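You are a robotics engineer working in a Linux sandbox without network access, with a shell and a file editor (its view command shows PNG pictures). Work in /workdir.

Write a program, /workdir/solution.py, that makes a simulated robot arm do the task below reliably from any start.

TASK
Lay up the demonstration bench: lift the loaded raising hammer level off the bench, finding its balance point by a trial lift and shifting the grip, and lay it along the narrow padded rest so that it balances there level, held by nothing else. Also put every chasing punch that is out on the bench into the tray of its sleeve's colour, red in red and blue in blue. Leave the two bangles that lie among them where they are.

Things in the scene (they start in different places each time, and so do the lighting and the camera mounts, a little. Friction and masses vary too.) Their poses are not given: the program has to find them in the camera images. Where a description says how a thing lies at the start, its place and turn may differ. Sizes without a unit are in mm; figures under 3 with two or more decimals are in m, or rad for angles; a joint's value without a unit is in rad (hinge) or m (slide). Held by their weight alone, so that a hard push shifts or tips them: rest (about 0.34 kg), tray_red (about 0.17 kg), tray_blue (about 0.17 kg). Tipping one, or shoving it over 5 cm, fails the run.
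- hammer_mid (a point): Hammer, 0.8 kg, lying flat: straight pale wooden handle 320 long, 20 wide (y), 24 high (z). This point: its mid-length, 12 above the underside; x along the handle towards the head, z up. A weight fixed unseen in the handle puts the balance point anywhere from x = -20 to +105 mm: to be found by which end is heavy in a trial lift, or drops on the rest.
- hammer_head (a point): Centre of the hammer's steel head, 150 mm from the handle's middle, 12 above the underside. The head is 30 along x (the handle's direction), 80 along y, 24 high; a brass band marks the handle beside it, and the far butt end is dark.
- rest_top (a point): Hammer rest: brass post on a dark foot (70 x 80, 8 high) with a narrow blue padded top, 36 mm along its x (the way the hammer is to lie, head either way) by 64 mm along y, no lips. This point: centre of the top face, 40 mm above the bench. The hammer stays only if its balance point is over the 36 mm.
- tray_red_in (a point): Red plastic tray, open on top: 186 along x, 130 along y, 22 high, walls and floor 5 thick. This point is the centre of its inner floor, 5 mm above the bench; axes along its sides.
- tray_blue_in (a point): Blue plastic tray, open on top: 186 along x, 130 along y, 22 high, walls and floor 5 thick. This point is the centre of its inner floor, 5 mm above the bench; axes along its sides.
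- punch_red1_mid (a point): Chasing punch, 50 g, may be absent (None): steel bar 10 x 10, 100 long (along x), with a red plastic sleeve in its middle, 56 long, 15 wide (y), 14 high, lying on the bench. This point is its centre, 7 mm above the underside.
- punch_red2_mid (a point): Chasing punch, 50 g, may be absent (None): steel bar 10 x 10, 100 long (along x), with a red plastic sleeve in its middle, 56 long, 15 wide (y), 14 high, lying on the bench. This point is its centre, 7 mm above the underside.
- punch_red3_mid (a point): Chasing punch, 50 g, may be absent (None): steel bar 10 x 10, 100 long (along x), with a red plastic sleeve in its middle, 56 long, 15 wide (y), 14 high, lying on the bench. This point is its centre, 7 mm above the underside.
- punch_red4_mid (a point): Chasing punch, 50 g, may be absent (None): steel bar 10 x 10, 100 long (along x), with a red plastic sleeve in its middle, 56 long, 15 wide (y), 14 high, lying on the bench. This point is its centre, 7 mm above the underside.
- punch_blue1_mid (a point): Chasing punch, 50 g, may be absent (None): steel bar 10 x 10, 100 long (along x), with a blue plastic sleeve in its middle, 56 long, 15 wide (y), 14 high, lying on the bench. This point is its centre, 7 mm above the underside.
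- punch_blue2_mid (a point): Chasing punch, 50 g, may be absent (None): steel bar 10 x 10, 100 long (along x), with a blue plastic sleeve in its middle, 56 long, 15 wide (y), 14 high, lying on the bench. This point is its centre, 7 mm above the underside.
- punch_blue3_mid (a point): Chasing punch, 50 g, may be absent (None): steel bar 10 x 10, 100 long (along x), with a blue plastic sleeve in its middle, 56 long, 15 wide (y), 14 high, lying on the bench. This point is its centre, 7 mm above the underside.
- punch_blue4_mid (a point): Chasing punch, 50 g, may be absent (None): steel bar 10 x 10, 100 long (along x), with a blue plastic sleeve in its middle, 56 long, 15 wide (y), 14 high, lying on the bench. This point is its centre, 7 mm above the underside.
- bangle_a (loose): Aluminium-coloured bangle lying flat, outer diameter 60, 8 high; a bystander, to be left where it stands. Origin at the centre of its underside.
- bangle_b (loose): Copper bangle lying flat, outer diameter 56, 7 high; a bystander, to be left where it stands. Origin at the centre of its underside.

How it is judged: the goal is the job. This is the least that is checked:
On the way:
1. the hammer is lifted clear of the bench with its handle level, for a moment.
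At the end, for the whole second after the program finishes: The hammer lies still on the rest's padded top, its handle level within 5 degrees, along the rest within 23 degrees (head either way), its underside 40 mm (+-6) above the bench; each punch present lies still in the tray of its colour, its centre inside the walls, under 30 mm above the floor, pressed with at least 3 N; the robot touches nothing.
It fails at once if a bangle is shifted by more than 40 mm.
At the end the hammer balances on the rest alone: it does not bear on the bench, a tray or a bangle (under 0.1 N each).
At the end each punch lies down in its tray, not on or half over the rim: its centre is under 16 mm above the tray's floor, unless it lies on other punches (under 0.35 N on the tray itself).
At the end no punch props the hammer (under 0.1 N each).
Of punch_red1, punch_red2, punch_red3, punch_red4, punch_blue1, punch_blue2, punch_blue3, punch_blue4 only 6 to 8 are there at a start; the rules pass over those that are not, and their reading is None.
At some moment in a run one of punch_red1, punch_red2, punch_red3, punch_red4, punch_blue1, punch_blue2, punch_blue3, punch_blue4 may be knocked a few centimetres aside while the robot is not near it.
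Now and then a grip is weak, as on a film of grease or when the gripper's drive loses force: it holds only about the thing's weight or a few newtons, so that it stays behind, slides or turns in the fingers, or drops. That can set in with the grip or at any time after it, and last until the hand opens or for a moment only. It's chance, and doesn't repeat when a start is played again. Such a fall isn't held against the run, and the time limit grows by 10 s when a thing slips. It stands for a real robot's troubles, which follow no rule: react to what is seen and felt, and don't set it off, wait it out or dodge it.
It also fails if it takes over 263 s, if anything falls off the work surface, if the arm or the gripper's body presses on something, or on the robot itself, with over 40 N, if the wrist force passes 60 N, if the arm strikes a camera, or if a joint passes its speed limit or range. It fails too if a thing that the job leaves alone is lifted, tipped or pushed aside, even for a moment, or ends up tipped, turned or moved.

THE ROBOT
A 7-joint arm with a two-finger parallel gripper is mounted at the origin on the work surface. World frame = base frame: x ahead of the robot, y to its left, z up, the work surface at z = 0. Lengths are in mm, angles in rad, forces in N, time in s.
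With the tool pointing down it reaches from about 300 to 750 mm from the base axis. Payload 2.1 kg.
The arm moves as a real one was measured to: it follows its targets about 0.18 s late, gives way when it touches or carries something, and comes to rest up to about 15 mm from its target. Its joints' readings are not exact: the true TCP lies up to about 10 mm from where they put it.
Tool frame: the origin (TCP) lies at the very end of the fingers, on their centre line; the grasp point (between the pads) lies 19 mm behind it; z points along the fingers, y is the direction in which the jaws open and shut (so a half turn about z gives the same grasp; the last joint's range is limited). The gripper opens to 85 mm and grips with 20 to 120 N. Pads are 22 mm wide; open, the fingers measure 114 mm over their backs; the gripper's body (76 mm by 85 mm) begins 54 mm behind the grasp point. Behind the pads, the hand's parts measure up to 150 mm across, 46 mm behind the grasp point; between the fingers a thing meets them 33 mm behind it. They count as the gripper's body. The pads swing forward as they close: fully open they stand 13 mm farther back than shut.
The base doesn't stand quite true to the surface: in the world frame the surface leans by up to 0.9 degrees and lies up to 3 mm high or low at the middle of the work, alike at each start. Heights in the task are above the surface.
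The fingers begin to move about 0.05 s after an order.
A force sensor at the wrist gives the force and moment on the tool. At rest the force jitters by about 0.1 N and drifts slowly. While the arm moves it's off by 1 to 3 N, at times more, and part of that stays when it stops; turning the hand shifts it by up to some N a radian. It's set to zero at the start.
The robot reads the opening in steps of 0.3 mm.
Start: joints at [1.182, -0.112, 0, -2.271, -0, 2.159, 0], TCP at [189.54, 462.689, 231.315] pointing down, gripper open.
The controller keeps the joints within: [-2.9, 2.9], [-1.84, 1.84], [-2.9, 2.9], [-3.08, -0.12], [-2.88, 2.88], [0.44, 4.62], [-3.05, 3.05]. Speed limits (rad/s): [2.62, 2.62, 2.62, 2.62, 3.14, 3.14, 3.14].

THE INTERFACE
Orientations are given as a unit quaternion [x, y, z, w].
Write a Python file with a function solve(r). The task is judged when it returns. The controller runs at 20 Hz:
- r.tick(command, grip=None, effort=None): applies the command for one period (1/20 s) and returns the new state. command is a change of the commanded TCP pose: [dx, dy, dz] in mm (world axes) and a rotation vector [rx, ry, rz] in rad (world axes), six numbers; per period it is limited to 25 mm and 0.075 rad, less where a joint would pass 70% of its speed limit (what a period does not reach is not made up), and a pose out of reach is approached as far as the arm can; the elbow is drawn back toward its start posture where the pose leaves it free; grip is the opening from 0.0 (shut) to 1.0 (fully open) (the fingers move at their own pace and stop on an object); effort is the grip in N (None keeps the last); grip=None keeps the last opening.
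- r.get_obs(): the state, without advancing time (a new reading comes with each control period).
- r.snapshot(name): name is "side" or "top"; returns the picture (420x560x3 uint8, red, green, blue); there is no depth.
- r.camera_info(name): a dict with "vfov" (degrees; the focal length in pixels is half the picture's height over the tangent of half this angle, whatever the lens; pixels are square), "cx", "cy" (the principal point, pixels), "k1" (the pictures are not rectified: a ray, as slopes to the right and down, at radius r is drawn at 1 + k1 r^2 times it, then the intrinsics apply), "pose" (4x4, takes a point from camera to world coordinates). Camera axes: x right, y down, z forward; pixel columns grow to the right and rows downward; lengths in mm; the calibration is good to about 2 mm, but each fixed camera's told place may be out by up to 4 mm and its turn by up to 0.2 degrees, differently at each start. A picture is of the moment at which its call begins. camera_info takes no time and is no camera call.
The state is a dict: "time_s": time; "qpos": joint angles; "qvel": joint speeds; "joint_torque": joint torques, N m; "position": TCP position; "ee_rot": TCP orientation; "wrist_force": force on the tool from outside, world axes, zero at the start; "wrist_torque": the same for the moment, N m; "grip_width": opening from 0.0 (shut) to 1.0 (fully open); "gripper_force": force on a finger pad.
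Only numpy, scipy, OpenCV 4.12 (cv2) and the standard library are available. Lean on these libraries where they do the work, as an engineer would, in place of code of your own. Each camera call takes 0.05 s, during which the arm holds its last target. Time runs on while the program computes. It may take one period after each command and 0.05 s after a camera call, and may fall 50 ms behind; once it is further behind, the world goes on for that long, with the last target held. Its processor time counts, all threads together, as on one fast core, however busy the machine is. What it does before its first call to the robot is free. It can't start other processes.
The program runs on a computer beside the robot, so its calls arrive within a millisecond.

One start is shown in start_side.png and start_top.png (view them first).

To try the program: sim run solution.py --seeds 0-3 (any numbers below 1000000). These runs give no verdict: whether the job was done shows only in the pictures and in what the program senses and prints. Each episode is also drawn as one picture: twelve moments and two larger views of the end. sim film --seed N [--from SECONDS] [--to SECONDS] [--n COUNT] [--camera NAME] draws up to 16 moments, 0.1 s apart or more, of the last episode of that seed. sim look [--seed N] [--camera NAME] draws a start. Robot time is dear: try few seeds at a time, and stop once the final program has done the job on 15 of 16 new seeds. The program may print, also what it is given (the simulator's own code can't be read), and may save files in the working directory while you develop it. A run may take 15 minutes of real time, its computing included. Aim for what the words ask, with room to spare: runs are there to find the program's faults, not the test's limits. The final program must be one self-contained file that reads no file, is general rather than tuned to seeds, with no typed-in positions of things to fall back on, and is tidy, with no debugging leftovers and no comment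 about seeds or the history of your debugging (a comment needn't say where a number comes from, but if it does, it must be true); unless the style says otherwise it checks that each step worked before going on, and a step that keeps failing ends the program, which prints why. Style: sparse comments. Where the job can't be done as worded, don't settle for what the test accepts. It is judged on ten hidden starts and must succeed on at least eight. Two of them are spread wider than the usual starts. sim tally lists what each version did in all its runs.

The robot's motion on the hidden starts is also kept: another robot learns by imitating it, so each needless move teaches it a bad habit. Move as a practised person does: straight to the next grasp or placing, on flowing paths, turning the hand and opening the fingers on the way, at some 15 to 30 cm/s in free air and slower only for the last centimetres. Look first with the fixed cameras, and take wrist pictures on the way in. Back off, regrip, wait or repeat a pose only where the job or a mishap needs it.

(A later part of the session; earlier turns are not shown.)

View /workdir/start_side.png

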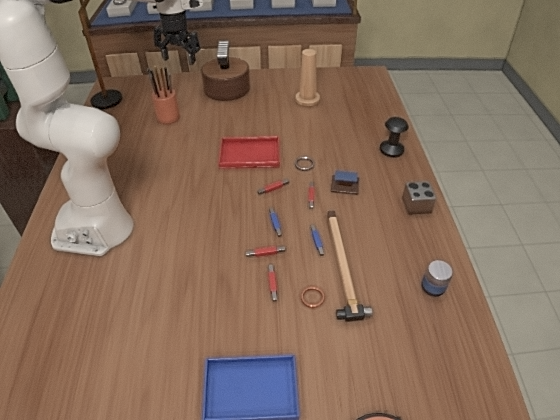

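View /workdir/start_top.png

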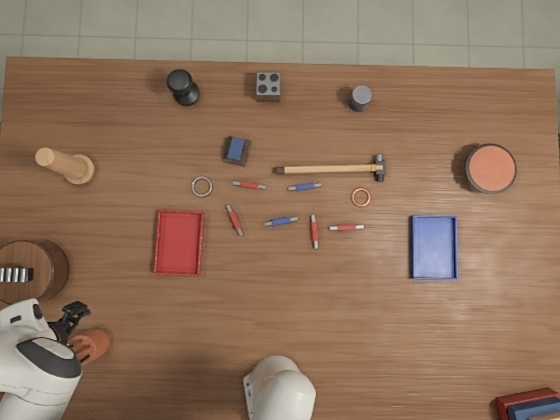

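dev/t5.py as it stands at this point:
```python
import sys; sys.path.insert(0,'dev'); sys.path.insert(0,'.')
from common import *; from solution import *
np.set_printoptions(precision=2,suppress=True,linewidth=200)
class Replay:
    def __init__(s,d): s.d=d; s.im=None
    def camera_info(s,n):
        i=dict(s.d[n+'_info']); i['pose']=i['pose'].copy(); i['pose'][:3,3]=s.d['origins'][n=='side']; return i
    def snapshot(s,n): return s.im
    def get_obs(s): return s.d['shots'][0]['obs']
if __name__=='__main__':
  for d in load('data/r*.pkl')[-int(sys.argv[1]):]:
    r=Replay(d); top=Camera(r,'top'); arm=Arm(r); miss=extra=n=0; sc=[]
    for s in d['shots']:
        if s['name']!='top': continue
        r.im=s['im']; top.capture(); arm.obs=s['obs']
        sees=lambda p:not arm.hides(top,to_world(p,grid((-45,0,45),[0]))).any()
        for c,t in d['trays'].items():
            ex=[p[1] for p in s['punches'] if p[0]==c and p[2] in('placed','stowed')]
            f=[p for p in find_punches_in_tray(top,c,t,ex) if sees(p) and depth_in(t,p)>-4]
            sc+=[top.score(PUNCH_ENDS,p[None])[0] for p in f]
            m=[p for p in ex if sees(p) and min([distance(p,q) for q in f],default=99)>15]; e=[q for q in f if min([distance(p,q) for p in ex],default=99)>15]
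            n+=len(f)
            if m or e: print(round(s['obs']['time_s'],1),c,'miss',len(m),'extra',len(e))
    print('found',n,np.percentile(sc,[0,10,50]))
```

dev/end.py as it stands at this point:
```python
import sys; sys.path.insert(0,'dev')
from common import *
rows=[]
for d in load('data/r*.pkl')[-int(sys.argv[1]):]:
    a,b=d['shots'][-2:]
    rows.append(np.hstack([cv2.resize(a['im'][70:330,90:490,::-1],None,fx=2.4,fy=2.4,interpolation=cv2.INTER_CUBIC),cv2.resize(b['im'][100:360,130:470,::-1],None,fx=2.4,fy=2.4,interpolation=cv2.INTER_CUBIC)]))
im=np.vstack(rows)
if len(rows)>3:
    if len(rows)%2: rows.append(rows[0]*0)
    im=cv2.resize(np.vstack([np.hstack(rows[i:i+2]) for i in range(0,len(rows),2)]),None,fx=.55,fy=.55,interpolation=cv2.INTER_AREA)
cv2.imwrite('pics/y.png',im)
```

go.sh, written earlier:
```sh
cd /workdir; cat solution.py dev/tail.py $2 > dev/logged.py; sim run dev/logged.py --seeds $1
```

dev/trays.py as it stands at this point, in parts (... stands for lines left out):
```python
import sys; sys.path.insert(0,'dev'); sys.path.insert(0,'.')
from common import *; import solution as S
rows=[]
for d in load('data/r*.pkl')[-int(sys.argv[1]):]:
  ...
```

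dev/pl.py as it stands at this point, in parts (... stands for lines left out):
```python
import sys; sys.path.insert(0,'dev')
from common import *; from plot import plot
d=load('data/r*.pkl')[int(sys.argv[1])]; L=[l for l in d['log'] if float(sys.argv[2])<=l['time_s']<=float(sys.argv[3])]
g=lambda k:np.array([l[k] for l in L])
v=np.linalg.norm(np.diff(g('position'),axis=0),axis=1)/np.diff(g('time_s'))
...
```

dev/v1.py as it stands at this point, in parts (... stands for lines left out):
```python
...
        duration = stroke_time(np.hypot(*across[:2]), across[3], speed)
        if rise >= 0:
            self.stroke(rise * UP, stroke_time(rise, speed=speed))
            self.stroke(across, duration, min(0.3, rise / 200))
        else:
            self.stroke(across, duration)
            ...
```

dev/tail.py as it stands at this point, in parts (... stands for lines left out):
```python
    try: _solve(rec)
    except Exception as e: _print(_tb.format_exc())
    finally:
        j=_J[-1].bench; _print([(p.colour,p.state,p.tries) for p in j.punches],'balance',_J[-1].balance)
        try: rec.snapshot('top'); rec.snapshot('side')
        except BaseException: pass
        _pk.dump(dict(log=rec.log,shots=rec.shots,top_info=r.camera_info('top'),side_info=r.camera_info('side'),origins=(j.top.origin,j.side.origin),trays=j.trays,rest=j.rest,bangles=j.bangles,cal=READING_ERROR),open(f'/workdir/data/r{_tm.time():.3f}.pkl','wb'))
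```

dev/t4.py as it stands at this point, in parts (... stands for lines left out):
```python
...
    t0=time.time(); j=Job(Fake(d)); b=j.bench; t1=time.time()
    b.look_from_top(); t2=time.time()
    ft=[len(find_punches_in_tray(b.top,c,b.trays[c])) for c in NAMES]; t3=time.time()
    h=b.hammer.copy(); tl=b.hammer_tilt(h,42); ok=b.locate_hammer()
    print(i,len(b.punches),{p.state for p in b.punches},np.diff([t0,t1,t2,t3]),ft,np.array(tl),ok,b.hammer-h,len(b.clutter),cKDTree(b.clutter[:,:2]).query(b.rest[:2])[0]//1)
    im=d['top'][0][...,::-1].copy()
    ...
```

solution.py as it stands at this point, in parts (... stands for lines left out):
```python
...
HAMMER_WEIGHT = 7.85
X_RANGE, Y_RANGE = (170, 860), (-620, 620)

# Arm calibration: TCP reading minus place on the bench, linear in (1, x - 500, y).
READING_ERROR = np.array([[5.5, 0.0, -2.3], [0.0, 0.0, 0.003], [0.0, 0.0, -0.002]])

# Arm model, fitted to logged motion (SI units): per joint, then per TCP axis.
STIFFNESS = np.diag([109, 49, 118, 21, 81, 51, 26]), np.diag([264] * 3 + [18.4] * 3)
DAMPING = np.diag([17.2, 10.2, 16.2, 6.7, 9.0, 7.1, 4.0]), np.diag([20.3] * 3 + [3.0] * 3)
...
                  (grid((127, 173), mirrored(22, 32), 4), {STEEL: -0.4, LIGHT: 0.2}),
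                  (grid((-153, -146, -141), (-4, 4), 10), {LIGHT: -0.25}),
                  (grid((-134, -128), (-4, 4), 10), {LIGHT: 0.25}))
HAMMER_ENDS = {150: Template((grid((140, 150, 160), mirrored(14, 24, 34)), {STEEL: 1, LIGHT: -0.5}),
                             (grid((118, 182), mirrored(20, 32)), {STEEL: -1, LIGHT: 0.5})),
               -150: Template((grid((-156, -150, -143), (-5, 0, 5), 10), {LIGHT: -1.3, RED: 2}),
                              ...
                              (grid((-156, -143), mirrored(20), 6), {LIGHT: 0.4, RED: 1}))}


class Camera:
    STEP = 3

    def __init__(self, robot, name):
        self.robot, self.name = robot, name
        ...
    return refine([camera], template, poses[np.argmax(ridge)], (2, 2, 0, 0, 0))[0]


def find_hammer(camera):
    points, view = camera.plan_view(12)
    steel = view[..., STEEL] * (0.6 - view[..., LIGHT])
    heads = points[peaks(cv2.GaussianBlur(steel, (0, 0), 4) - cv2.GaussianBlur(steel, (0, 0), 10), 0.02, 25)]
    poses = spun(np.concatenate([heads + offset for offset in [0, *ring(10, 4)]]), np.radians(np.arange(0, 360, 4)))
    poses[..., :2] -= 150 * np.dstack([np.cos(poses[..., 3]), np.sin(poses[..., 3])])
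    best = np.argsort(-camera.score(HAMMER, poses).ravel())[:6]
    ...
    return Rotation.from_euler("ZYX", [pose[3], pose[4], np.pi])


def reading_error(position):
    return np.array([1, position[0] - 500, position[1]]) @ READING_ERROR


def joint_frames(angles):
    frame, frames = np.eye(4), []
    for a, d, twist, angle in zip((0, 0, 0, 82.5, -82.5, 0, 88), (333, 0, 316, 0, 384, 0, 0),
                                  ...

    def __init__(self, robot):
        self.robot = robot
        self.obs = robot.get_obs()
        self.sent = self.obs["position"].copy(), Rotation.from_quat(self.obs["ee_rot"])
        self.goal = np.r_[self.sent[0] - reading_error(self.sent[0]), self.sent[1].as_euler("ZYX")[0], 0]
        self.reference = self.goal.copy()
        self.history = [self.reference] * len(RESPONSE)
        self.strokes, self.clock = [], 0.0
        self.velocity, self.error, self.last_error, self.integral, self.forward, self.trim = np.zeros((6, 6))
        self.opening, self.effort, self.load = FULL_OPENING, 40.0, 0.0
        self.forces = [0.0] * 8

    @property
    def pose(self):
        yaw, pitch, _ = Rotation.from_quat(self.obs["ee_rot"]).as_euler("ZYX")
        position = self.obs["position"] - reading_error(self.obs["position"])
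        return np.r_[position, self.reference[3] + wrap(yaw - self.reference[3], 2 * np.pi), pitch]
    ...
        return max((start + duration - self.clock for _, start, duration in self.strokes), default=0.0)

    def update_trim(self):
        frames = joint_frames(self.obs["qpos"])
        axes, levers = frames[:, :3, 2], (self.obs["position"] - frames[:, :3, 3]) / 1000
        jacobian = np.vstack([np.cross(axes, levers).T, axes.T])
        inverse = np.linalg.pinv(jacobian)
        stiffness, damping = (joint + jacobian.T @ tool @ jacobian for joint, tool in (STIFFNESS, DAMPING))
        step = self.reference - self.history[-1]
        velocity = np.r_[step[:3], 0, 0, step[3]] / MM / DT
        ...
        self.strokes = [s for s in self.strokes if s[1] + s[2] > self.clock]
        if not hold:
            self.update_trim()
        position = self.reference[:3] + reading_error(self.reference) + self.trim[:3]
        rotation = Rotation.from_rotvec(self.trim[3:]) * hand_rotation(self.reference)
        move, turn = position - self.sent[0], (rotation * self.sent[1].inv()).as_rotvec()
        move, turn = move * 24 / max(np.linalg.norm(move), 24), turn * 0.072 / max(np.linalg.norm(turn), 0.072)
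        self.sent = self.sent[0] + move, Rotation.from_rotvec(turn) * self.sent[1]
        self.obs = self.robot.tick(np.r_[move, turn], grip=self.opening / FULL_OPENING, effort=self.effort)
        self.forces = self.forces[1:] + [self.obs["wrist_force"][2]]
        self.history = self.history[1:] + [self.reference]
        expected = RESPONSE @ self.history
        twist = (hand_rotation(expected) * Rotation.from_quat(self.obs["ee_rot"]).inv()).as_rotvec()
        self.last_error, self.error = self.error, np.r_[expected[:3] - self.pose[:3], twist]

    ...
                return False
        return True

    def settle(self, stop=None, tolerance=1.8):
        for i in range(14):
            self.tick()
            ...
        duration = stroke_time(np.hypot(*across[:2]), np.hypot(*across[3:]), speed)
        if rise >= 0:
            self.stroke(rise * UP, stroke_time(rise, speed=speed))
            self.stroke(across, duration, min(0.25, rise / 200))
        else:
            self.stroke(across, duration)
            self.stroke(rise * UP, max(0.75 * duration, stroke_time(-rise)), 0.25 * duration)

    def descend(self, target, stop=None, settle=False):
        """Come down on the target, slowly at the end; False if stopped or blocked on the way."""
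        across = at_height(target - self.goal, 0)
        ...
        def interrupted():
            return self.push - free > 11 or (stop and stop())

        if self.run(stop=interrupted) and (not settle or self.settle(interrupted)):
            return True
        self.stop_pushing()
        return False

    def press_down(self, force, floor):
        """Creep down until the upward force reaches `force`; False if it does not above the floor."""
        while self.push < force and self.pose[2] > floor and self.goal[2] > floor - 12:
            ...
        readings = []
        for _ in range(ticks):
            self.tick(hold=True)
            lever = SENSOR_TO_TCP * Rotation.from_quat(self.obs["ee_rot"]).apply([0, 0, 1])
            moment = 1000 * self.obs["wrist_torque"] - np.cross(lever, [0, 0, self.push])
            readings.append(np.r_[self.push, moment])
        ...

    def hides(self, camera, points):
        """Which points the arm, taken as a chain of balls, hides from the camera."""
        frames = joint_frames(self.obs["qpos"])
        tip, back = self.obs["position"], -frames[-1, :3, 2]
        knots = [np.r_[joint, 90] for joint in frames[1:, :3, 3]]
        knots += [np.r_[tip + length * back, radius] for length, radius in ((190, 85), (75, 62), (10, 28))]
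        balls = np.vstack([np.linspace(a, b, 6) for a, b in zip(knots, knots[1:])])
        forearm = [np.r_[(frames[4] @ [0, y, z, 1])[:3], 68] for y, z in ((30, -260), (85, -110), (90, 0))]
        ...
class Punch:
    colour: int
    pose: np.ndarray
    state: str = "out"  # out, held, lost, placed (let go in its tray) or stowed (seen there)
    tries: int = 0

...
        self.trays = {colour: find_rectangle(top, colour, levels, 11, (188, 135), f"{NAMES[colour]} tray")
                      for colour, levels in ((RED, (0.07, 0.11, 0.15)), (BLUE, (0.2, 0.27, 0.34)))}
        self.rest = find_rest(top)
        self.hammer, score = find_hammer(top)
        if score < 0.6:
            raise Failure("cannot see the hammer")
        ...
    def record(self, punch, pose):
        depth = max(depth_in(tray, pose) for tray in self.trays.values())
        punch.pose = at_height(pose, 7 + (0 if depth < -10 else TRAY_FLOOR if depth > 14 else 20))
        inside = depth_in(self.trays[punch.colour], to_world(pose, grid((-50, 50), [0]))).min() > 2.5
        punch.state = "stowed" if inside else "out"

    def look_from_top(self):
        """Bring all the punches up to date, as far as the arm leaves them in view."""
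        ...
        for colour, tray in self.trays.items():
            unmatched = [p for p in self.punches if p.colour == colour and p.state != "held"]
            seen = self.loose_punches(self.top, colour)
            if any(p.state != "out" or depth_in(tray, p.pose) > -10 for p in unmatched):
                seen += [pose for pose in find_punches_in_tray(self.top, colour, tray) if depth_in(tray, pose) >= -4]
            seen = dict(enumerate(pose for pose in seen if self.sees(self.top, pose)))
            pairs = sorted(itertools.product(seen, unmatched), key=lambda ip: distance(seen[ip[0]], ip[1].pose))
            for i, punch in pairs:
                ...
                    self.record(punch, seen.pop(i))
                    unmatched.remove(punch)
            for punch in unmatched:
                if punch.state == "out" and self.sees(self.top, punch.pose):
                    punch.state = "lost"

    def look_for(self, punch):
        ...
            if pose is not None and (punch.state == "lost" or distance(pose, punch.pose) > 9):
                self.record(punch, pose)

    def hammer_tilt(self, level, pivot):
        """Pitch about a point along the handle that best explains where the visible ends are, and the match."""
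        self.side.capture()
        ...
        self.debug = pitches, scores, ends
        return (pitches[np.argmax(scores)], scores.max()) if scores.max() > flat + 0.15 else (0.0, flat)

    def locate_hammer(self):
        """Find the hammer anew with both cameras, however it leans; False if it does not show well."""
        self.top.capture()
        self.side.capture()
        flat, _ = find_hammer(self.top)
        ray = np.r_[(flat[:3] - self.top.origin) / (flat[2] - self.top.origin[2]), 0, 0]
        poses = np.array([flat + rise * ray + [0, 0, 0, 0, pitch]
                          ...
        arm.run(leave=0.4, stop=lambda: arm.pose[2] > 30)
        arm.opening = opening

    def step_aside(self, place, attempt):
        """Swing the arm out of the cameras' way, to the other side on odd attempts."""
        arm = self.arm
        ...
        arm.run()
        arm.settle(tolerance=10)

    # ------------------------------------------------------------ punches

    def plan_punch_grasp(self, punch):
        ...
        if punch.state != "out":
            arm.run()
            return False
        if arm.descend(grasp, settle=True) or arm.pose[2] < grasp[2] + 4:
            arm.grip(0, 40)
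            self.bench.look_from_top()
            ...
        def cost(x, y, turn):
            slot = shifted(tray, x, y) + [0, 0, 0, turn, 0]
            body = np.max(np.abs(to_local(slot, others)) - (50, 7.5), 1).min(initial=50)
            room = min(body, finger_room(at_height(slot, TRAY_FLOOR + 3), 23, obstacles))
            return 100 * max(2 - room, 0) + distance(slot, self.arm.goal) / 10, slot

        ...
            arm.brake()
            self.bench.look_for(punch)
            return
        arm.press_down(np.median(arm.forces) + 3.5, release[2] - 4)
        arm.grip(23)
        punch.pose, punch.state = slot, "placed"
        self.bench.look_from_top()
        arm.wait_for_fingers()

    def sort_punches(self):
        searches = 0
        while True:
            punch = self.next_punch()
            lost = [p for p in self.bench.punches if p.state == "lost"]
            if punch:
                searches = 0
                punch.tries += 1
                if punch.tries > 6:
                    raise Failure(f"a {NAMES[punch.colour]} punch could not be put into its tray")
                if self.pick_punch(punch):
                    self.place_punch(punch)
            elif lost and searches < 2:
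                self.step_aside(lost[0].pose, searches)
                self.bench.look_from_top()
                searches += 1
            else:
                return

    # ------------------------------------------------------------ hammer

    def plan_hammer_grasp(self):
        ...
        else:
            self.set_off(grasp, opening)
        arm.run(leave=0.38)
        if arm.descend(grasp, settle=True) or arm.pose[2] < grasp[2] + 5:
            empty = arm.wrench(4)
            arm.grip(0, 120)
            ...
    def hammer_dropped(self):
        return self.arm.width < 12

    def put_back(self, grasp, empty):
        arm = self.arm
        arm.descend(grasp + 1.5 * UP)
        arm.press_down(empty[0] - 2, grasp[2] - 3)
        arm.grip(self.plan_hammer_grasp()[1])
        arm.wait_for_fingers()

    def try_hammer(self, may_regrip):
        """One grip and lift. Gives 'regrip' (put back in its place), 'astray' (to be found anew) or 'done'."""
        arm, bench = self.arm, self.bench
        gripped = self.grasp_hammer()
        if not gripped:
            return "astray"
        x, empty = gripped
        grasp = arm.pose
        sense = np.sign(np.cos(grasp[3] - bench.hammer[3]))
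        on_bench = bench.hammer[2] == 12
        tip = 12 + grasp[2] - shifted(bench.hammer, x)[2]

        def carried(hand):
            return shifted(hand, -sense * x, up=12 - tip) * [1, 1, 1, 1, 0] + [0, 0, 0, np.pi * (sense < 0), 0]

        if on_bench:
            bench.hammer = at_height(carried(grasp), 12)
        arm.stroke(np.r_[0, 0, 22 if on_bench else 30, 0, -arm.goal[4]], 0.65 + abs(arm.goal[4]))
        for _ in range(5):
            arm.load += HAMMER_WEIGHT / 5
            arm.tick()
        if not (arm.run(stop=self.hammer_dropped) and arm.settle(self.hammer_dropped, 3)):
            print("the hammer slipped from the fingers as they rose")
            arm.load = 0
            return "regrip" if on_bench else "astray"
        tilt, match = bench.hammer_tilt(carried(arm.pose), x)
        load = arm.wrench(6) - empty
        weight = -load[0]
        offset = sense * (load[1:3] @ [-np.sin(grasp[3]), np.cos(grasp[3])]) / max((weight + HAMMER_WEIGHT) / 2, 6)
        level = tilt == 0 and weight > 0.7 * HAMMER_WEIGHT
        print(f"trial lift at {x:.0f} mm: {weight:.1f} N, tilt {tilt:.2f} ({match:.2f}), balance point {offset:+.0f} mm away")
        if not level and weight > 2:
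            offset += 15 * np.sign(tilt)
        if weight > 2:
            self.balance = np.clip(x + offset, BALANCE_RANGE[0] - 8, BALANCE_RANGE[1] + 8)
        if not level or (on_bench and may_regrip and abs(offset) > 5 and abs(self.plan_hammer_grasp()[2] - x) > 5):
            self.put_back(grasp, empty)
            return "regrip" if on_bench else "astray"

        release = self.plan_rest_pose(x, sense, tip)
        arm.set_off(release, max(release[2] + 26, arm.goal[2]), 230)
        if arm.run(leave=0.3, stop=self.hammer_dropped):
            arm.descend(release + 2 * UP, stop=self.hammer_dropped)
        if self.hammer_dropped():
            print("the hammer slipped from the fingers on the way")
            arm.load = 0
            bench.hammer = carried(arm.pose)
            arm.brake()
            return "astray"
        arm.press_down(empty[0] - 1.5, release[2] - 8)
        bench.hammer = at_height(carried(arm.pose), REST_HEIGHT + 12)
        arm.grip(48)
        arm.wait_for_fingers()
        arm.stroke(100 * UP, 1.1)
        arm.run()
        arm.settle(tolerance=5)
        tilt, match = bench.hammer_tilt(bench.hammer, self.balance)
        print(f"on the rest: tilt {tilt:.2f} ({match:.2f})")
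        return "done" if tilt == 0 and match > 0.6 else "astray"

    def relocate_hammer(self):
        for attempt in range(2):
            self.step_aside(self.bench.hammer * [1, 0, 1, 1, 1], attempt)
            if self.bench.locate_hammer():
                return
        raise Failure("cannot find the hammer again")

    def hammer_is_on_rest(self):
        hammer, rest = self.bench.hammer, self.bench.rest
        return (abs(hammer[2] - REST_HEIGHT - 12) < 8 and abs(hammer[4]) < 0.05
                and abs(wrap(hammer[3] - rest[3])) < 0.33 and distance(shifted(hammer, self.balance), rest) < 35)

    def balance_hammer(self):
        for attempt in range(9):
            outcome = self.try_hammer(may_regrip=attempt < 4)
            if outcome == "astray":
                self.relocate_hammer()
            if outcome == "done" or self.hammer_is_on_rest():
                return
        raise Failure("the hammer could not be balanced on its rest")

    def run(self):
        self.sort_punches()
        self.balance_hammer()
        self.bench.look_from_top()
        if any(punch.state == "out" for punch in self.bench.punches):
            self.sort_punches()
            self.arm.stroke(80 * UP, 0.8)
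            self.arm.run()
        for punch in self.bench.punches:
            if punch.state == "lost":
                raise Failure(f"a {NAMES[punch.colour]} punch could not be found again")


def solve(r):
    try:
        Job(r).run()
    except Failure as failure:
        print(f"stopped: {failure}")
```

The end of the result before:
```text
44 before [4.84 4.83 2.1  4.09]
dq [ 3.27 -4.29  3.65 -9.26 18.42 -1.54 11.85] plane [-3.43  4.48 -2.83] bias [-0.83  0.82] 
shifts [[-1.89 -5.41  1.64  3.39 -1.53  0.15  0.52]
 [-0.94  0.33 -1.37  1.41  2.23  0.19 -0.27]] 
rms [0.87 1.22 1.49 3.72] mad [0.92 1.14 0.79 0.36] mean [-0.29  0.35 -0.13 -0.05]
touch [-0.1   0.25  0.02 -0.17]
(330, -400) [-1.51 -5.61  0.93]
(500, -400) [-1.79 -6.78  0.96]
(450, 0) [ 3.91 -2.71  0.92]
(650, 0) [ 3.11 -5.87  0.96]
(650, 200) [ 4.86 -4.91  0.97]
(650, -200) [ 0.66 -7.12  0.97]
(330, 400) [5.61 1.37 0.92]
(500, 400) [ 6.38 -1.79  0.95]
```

```bash
cd /workdir; wc -l solution.py; python3 -c "import solution"; cat > dev/cap.py <<'E'
from t5 import *
dq=np.array([3.27,-4.29,3.65,-9.26,18.42,-1.54,11.85])*1e-3
ims=[]
for d in load('data/r*.pkl')[1:]:
    top=Camera(Replay(d),'top')
    S=[s for s in d['shots'] if s['name']=='top' and s['obs']['position'][2]<8 and np.abs(s['obs']['qvel']).max()<.1]
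    S.sort(key=lambda s:abs(s['obs']['position'][1]))
    for s in S[:2]:
        pts=[]
        for q in (s['obs']['qpos'],s['obs']['qpos']+dq):
            T=fk(q)[-1]; pts.append(T[:3,3]-80*T[:3,2])
        u,v=top.project(np.array(pts,np.float32))
        im=cv2.resize(cv2.getRectSubPix(s['im'][...,::-1].copy(),(51,51),(float(u[0]),float(v[0]))),None,fx=6,fy=6,interpolation=cv2.INTER_CUBIC)
        for k,c in ((0,(0,0,255)),(1,(0,255,0))):
            ce=(int(153+6*(u[k]-u[0])),int(153+6*(v[k]-v[0]))); cv2.circle(im,ce,3,c,-1); cv2.circle(im,ce,104,c,1)
        cv2.putText(im,str(s['obs']['position'][:2].round()),(2,14),0,.5,(255,0,0)); ims.append(im)
cv2.imwrite('pics/cap.png',np.vstack([np.hstack(ims[:6]),np.hstack(ims[6:12])]))
E
python3 dev/cap.py
```

View /workdir/pics/cap.png

```text
1014 solution.py
```

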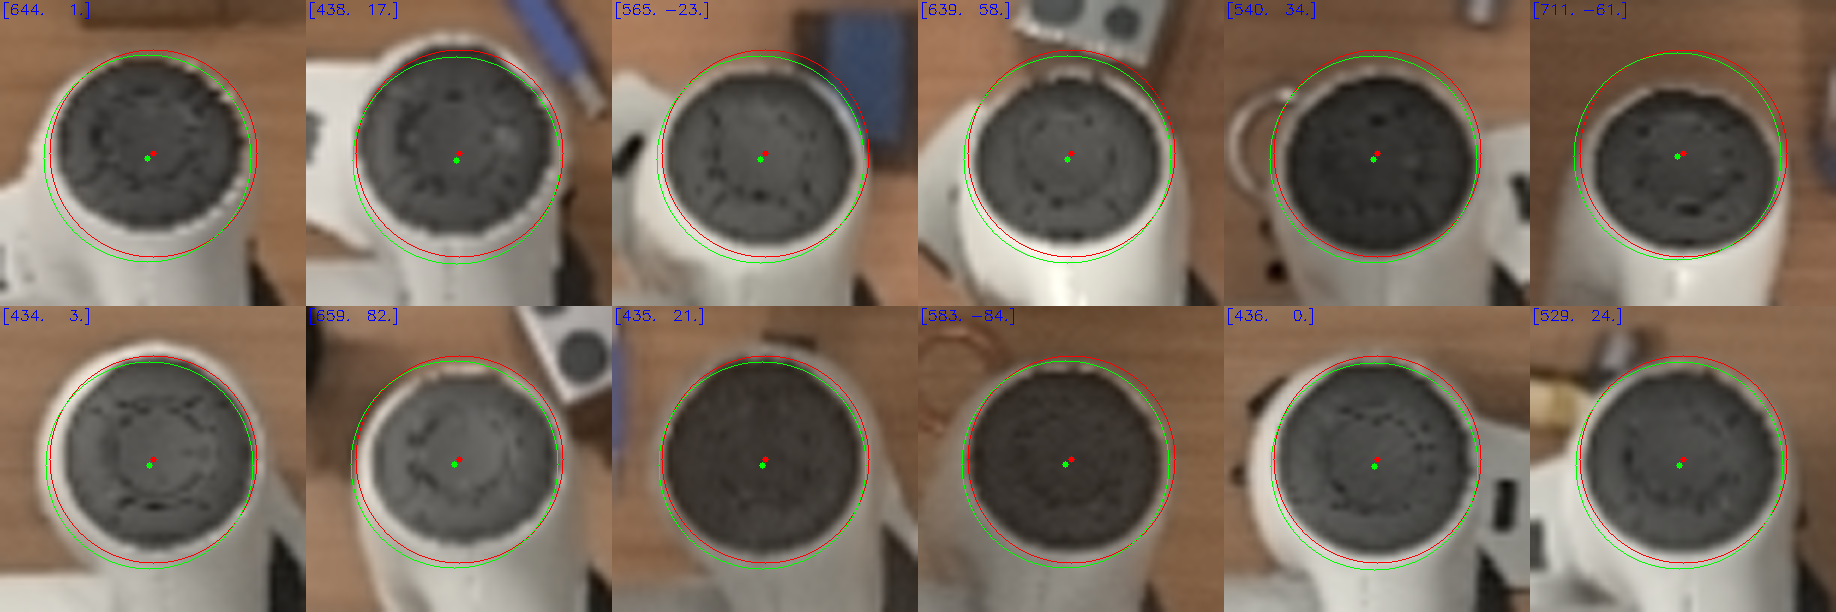

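```bash
cd /workdir; cp solution.py dev/v2.py; python3 - <<'E'
s=open('solution.py').read()
def rep(a,b):
    global s
    assert s.count(a)==1,(s.count(a),a)
    s=s.replace(a,b)
def between(a,b,new):
    global s
    i=s.index(a); j=s.index(b,i); s=s[:i]+new+s[j:]
between("# Arm calibration","# Arm model",'''# Calibration against the cameras and by touch: the joints' zero errors, and the bench's frame
# in the world, linear in (1, x - 500, y).
JOINT_OFFSETS = np.array([3.3, -4.3, 3.7, -9.3, 18.4, -1.5, 11.9]) / 1000
BENCH_OFFSET = np.array([[-0.8, 0.8, -3.4], [0, 0, 0.0045], [0, 0, -0.0028]])

''')
between("def reading_error(","def joint_frames",'''def bench_offset(position):
    return np.array([1, position[0] - 500, position[1]]) @ BENCH_OFFSET


''')
rep('''        self.obs = robot.get_obs()
''','''        self.read(robot.get_obs())
''')
rep('''np.r_[self.sent[0] - reading_error(self.sent[0]), self.sent[1].as_euler("ZYX")[0], 0]''','''np.r_[self.position, self.rotation.as_euler("ZYX")[0], 0]''')
between("    @property\n    def pose(self):","    @property\n    def width",'''    def read(self, obs):
        self.obs, self.frames = obs, joint_frames(obs["qpos"])
        axes, levers = self.frames[:, :3, 2], (obs["position"] - self.frames[:, :3, 3]) / 1000
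        self.jacobian = np.vstack([np.cross(axes, levers).T, axes.T])
        self.misreading = MM * (self.jacobian @ JOINT_OFFSETS)
        self.position = obs["position"] + self.misreading[:3] - bench_offset(obs["position"])
        self.rotation = Rotation.from_rotvec(self.misreading[3:]) * Rotation.from_quat(obs["ee_rot"])

    @property
    def pose(self):
        yaw, pitch, _ = self.rotation.as_euler("ZYX")
        return np.r_[self.position, self.reference[3] + wrap(yaw - self.reference[3], 2 * np.pi), pitch]

''')
between('''        frames = joint_frames(self.obs["qpos"])
        axes''',"        stiffness, damping =","        jacobian, inverse = self.jacobian, np.linalg.pinv(self.jacobian)\n")
between("        position = self.reference[:3] + reading_error","        move, turn = position",'''        correction = self.trim - self.misreading
        position = self.reference[:3] + bench_offset(self.reference) + correction[:3]
        rotation = Rotation.from_rotvec(correction[3:]) * hand_rotation(self.reference)
''')
rep("self.obs = self.robot.tick(np.r_[move, turn], grip=self.opening / FULL_OPENING, effort=self.effort)","self.read(self.robot.tick(np.r_[move, turn], grip=self.opening / FULL_OPENING, effort=self.effort))\n        self.weakest_grip = min(self.weakest_grip, self.obs[\"gripper_force\"])")
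rep("self.forces = [0.0] * 8","self.forces, self.weakest_grip = [0.0] * 8, 0.0")
rep('''(hand_rotation(expected) * Rotation.from_quat(self.obs["ee_rot"]).inv())''',"(hand_rotation(expected) * self.rotation.inv())")
rep('''SENSOR_TO_TCP * Rotation.from_quat(self.obs["ee_rot"]).apply''',"SENSOR_TO_TCP * self.rotation.apply")
rep('''        frames = joint_frames(self.obs["qpos"])
        tip, back = self.obs["position"], -frames[-1, :3, 2]''','''        frames, tip, back = self.frames, self.position, -self.frames[-1, :3, 2]''')
rep("((190, 85), (75, 62), (10, 28))","((200, 105), (75, 62), (10, 28))")
rep("min(0.25, rise / 200))","min(0.3, rise / 200))")
rep("def descend(self, target, stop=None, settle=False):","def descend(self, target, stop=None, tolerance=None):")
rep("(not settle or self.settle(interrupted))","(not tolerance or self.settle(tolerance, interrupted))")
rep("def settle(self, stop=None, tolerance=1.8):","def settle(self, tolerance, stop=None):")
between("    def press_down(","    def grip(",'''    def press_down(self, force, height):
        """Creep down until the upward force reaches `force`; False unless that is at about the given height."""
        while self.position[2] > height - 6 and self.goal[2] > height - 18:
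            if self.push > force + 3.5 * (self.position[2] > height + 3):
                break
            self.goal = self.goal - 0.9 * UP
            self.load = max(self.load - 1, 0)
            self.tick()
        self.load = 0
        self.stop_pushing()
        return self.push > force and self.position[2] < height + 3.5

''')
# vision
between("HAMMER_ENDS = ","\n\nclass Camera:","")
rep("def find_hammer(camera):","def find_hammer(camera, arm):")
rep("0.02, 25)]\n","0.02, 60)]\n    heads = heads[np.argsort(arm.hides(camera, heads), kind=\"stable\")[:22]]\n    if not len(heads):\n        raise Failure(\"cannot see the hammer\")\n")
rep("find_hammer(top)","find_hammer(top, arm)")
rep("find_hammer(self.top)","find_hammer(self.top, self.arm)")
between("    def hammer_tilt(","    def locate_hammer","")
rep('# out, held, lost, placed (let go in its tray) or stowed (seen there)','# out, held, stowed, doubtful (let go in its tray, not seated) or lost')
rep('''        inside = depth_in(self.trays[punch.colour], to_world(pose, grid((-50, 50), [0]))).min() > 2.5
        punch.state = "stowed" if inside else "out"
''','''        tips = depth_in(self.trays[punch.colour], to_world(pose, grid((-50, 50), [0]))).min()
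        punch.state = "stowed" if tips > (0 if punch.state == "stowed" else 3) else "out"

    def is_bare(self, pose):
        view = self.top.sample(to_world(pose, grid(range(-20, 21, 10), (-3, 3)))[None])[0]
        return np.abs(view[:, RED]).max() < 0.06 and np.abs(view[:, BLUE]).max() < 0.12
''')
between('''            if any(p.state != "out" or depth_in(tray''',"            seen = dict(",'''            expected = [at_height(p.pose, TRAY_FLOOR + 7) for p in unmatched if depth_in(tray, p.pose) > -10]
            if expected or any(p.state == "lost" for p in unmatched):
                seen += [pose for pose in find_punches_in_tray(self.top, colour, tray, expected)
                         if depth_in(tray, pose) >= -4]
''')
rep('''if punch.state == "out" and self.sees(self.top, punch.pose):
                    punch.state = "lost"''','''if self.is_bare(punch.pose) and self.sees(self.top, punch.pose):
                    punch.state = "lost"''')
# job
between("    def step_aside(","    # ------------------------------------------------------------ punches",'''    def withdraw(self, attempt):
        """Clear the cameras' view: first back toward the base, on later attempts to either side."""
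        arm = self.arm
        bearing = np.arctan2(arm.goal[1], arm.goal[0])
        if attempt:
            bearing = np.copysign(0.95, bearing if attempt == 1 else -bearing)
        target = np.r_[385 * np.cos(bearing), 385 * np.sin(bearing), 0, arm.goal[3], 0]
        target[3] = np.clip(target[3], bearing - 2.6, bearing + 2.6)
        arm.set_off(target, 150)
        arm.run()
        arm.settle(10)

''')
rep("arm.descend(grasp, settle=True) or arm.pose[2] < grasp[2] + 4","arm.descend(grasp, tolerance=2.2) or arm.pose[2] < grasp[2] + 4")
rep("arm.descend(grasp, settle=True) or arm.pose[2] < grasp[2] + 5","arm.descend(grasp, tolerance=3.2) or arm.pose[2] < grasp[2] + 5")
rep("TRAY_FLOOR + 3), 23, obstacles)","TRAY_FLOOR + 3), 24, obstacles)")
rep('''        arm.press_down(np.median(arm.forces) + 3.5, release[2] - 4)
        arm.grip(23)
        punch.pose, punch.state = slot, "placed"
''','''        seated = arm.press_down(np.median(arm.forces) + 3.5, release[2]) and not dropped()
        arm.grip(24)
        punch.pose, punch.state = slot, "stowed" if seated else "doubtful"
''')
between('''            lost = [p for p in self.bench.punches if p.state == "lost"]''',"    # ------------------------------------------------------------ hammer",'''            if punch:
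                searches = 0
                punch.tries += 1
                if punch.tries > 6:
                    raise Failure(f"a {NAMES[punch.colour]} punch could not be put into its tray")
                if self.pick_punch(punch):
                    self.place_punch(punch)
            elif searches < 3 and any(p.state != "stowed" for p in self.bench.punches):
                self.withdraw(searches)
                self.bench.look_from_top()
                searches += 1
            else:
                return

''')
between("    def put_back(","def solve(",'''    def put_back(self, grasp, empty):
        arm = self.arm
        arm.descend(grasp + 1.5 * UP)
        arm.press_down(empty[0] - 2, grasp[2])
        arm.grip(self.plan_hammer_grasp()[1])
        arm.wait_for_fingers()

    def weigh(self, x, sense, empty):
        """Move the balance point to where the moment puts it; False unless the hammer hangs firm and free."""
        arm = self.arm
        load = arm.wrench(7) - empty
        weight, yaw = -load[0], arm.goal[3]
        offset = sense * (load[1:3] @ [-np.sin(yaw), np.cos(yaw)]) / HAMMER_WEIGHT
        free = weight > 0.85 * HAMMER_WEIGHT
        if not free and abs(offset) > 10:  # the heavy end is still on the bench and bears the rest
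            offset += (np.copysign(160, offset) - x) * (1 - weight / HAMMER_WEIGHT)
        if weight > 0.4 * HAMMER_WEIGHT:
            self.balance = np.clip(x + offset, BALANCE_RANGE[0] - 8, BALANCE_RANGE[1] + 8)
        print(f"lifted at {x:.0f} mm: {weight:.1f} N, balance point at {self.balance:.0f} mm")
        return free and arm.weakest_grip > 0.6 * arm.effort

    def try_hammer(self, may_shift):
        """One grip and lift, going on to the rest if it is good; True if the hammer is back where it lay."""
        arm, bench = self.arm, self.bench
        gripped = self.grasp_hammer()
        if not gripped:
            return False
        x, empty = gripped
        grasp = arm.pose
        sense = np.sign(np.cos(grasp[3] - bench.hammer[3]))
        on_bench = bench.hammer[2] == 12
        tip = 12 + grasp[2] - shifted(bench.hammer, x)[2]
        if on_bench:
            bench.hammer = at_height(shifted(np.r_[grasp[:3], grasp[3] + np.pi * (sense < 0), 0], -x), 12)

        arm.weakest_grip = arm.effort
        arm.stroke(np.r_[0, 0, 22 if on_bench else 30, 0, -arm.goal[4]], 0.65 + abs(arm.goal[4]))
        for _ in range(5):
            arm.load += HAMMER_WEIGHT / 5
            arm.tick()
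        if not (arm.run(stop=self.hammer_dropped) and arm.settle(4, self.hammer_dropped)):
            print("the hammer slipped from the fingers as they rose")
            arm.load = 0
            return on_bench
        firm = self.weigh(x, sense, empty)
        if self.hammer_dropped():
            print("the hammer slipped from the fingers as it was weighed")
            arm.load = 0
            return on_bench
        shift = min(abs(self.balance - x), abs(self.plan_hammer_grasp()[2] - x))
        if not firm or (on_bench and may_shift and shift > 4):
            self.put_back(grasp, empty)
            return on_bench

        release = self.plan_rest_pose(x, sense, tip)
        arm.set_off(release, max(release[2] + 26, arm.goal[2]), 230)
        if arm.run(leave=0.3, stop=self.hammer_dropped):
            arm.descend(release + 2 * UP, stop=self.hammer_dropped)
        if self.hammer_dropped():
            print("the hammer slipped from the fingers on the way")
            arm.load = 0
            arm.brake()
            return False
        arm.press_down(empty[0] - 1.5, release[2])
        arm.grip(48)
        arm.wait_for_fingers()
        return False

    def relocate_hammer(self):
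        for attempt in range(3):
            self.withdraw(attempt)
            if self.bench.locate_hammer():
                return
        raise Failure("cannot find the hammer again")

    def hammer_is_on_rest(self):
        hammer, rest = self.bench.hammer, self.bench.rest
        return (abs(hammer[2] - REST_HEIGHT - 12) < 9 and abs(hammer[4]) < 0.06
                and abs(wrap(hammer[3] - rest[3])) < 0.33 and distance(shifted(hammer, self.balance), rest) < 40)

    def balance_hammer(self):
        for attempt in range(10):
            if not self.try_hammer(may_shift=attempt < 5):
                self.relocate_hammer()
                if self.hammer_is_on_rest():
                    return
                print("the hammer is not on its rest")
        raise Failure("the hammer could not be balanced on its rest")

    def run(self):
        self.sort_punches()
        self.balance_hammer()
        self.bench.look_from_top()
        if self.next_punch():
            self.sort_punches()
            self.relocate_hammer()
            if not self.hammer_is_on_rest():
                self.balance_hammer()
        for punch in self.bench.punches:
            if punch.state != "stowed":
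                raise Failure(f"a {NAMES[punch.colour]} punch is not to be seen in its tray")
        print("done")


''')
open('solution.py','w').write(s)
t=open('dev/tail.py').read().replace("cal=READING_ERROR","cal=JOINT_OFFSETS").replace("'balance',_J[-1].balance)","'balance',round(_J[-1].balance),'hammer',j.hammer,'on pad',to_local(j.rest,shifted(j.hammer,_J[-1].balance)))")
open('dev/tail.py','w').write(t)
E
sed -i 's/arm.obs=s\[.obs.\]/arm.read(s["obs"])/g' dev/t5.py dev/cal.py
grep -n "reading_error\|hammer_tilt\|step_aside\|debug\|placed" solution.py; sed -i 's/tl=b.hammer_tilt(h,42); /tl=0; /' dev/t4.py; OMP_NUM_THREADS=1 python3 dev/t4.py | cut -c1-110 | awk 'NR%4==1'
sh dev/go.sh 5-8 | grep -v drawn;  python3 dev/end.py 4; python3 dev/cal.py | head -7
```

View /workdir/pics/y.png

```text
0 6 {'out'} [1.08 0.04 0.01] [0, 0] 0 True [0.  0.7 0.  0.  0. ] 885 183.0
4 7 {'out'} [0.34 0.05 0.01] [0, 0] 0 True [ 1.19  0.29  0.   -0.    0.  ] 1160 191.0
8 6 {'out'} [0.3  0.04 0.01] [0, 0] 0 True [-0.23  0.24  0.    0.01  0.  ] 1173 223.0
12 8 {'out'} [0.54 0.1  0.02] [0, 0] 0 True [1.49 0.82 0.   0.01 0.  ] 1254 156.0
16 6 {'out'} [0.34 0.05 0.01] [0, 0] 0 True [ 0.05  1.08  0.   -0.01  0.  ] 1679 225.0
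seed 5: ran (63.26 s, 0.66 s of it while the program computed)
  peaks (forces smoothed over 0.04 s; joint_speed as a share of its limit): {'wrist_N': 9.41, 'joint_speed': 0.52}
  printed:
    [52.3] lifted at 42 mm: 8.1 N, balance point at 13 mm
    [56.0] lifted at 13 mm: 8.3 N, balance point at 14 mm
    [61.6] done
    [(0, 'stowed', 1), (0, 'stowed', 1), (0, 'stowed', 1), (0, 'stowed', 1), (1, 'stowed', 1), (1, 'stowed', 1), (1, 'stowed', 1)] balance 14 hammer [ 654.69 -145.98   54.04    4.48   -0.04] on pad [3.24 6.17]
seed 6: ran (71.48 s, 0.33 s of it while the program computed)
  peaks (forces smoothed over 0.04 s; joint_speed as a share of its limit): {'wrist_N': 8.78, 'joint_speed': 0.48}
  printed:
    [60.9] lifted at 42 mm: 7.5 N, balance point at -3 mm
    [64.7] lifted at -3 mm: 7.6 N, balance point at -6 mm
    [69.7] done
    [(0, 'stowed', 1), (0, 'stowed', 1), (0, 'stowed', 1), (0, 'stowed', 1), (1, 'stowed', 1), (1, 'stowed', 1), (1, 'stowed', 1), (1, 'stowed', 1)] balance -6 hammer [634.07 159.38  51.06   4.61  -0.01] on pad [2.12 4.86]
seed 7: ran (56.35 s, 0.6 s of it while the program computed)
  peaks (forces smoothed over 0.04 s; joint_speed as a share of its limit): {'wrist_N': 9.52, 'joint_speed': 0.5}
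  printed:
    [45.9] lifted at 42 mm: 8.5 N, balance point at 76 mm
    [49.6] lifted at 76 mm: 8.3 N, balance point at 75 mm
    [54.6] done
    [(0, 'stowed', 1), (0, 'stowed', 1), (1, 'stowed', 1), (1, 'stowed', 1), (1, 'stowed', 1), (1, 'stowed', 1)] balance 75 hammer [ 598.05 -141.49   50.78    4.85   -0.  ] on pad [0.55 4.56]
seed 8: ran (63.53 s, 0.47 s of it while the program computed)
  peaks (forces smoothed over 0.04 s; joint_speed as a share of its limit): {'wrist_N': 9.58, 'joint_speed': 0.51}
  printed:
    [24.0] a red punch slipped from the fingers
    [56.8] lifted at 42 mm: 8.1 N, balance point at 44 mm
    [61.8] done
    [(0, 'stowed', 1), (0, 'stowed', 1), (0, 'stowed', 2), (1, 'stowed', 1), (1, 'stowed', 1), (1, 'stowed', 1), (1, 'stowed', 1)] balance 44 hammer [691.31  46.46  51.14   1.66   0.01] on pad [-0.62  6.08]
4 run
68 before [4.6  5.18 1.95 3.47]
dq [ 2.88 -3.77  3.58 -8.16 21.17 -3.8  10.59] plane [-3.52  4.54 -2.84] bias [-0.63  0.83] 
shifts [[-2.2  -5.75  1.35  3.03 -1.83 -0.1   0.23  1.52  0.1  -0.41  0.44]
 [-1.1   0.21 -1.34  1.42  2.07  0.16 -0.45 -0.22 -0.84  0.09  1.72]] 
rms [0.87 1.62 1.24 3.02] mad [0.93 1.21 0.7  0.34] mean [-0.33  0.37 -0.08 -0.03]
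touch [-0.08  0.24  0.02 -0.18]
(330, -400) [-1.12 -5.65  1.04]
```

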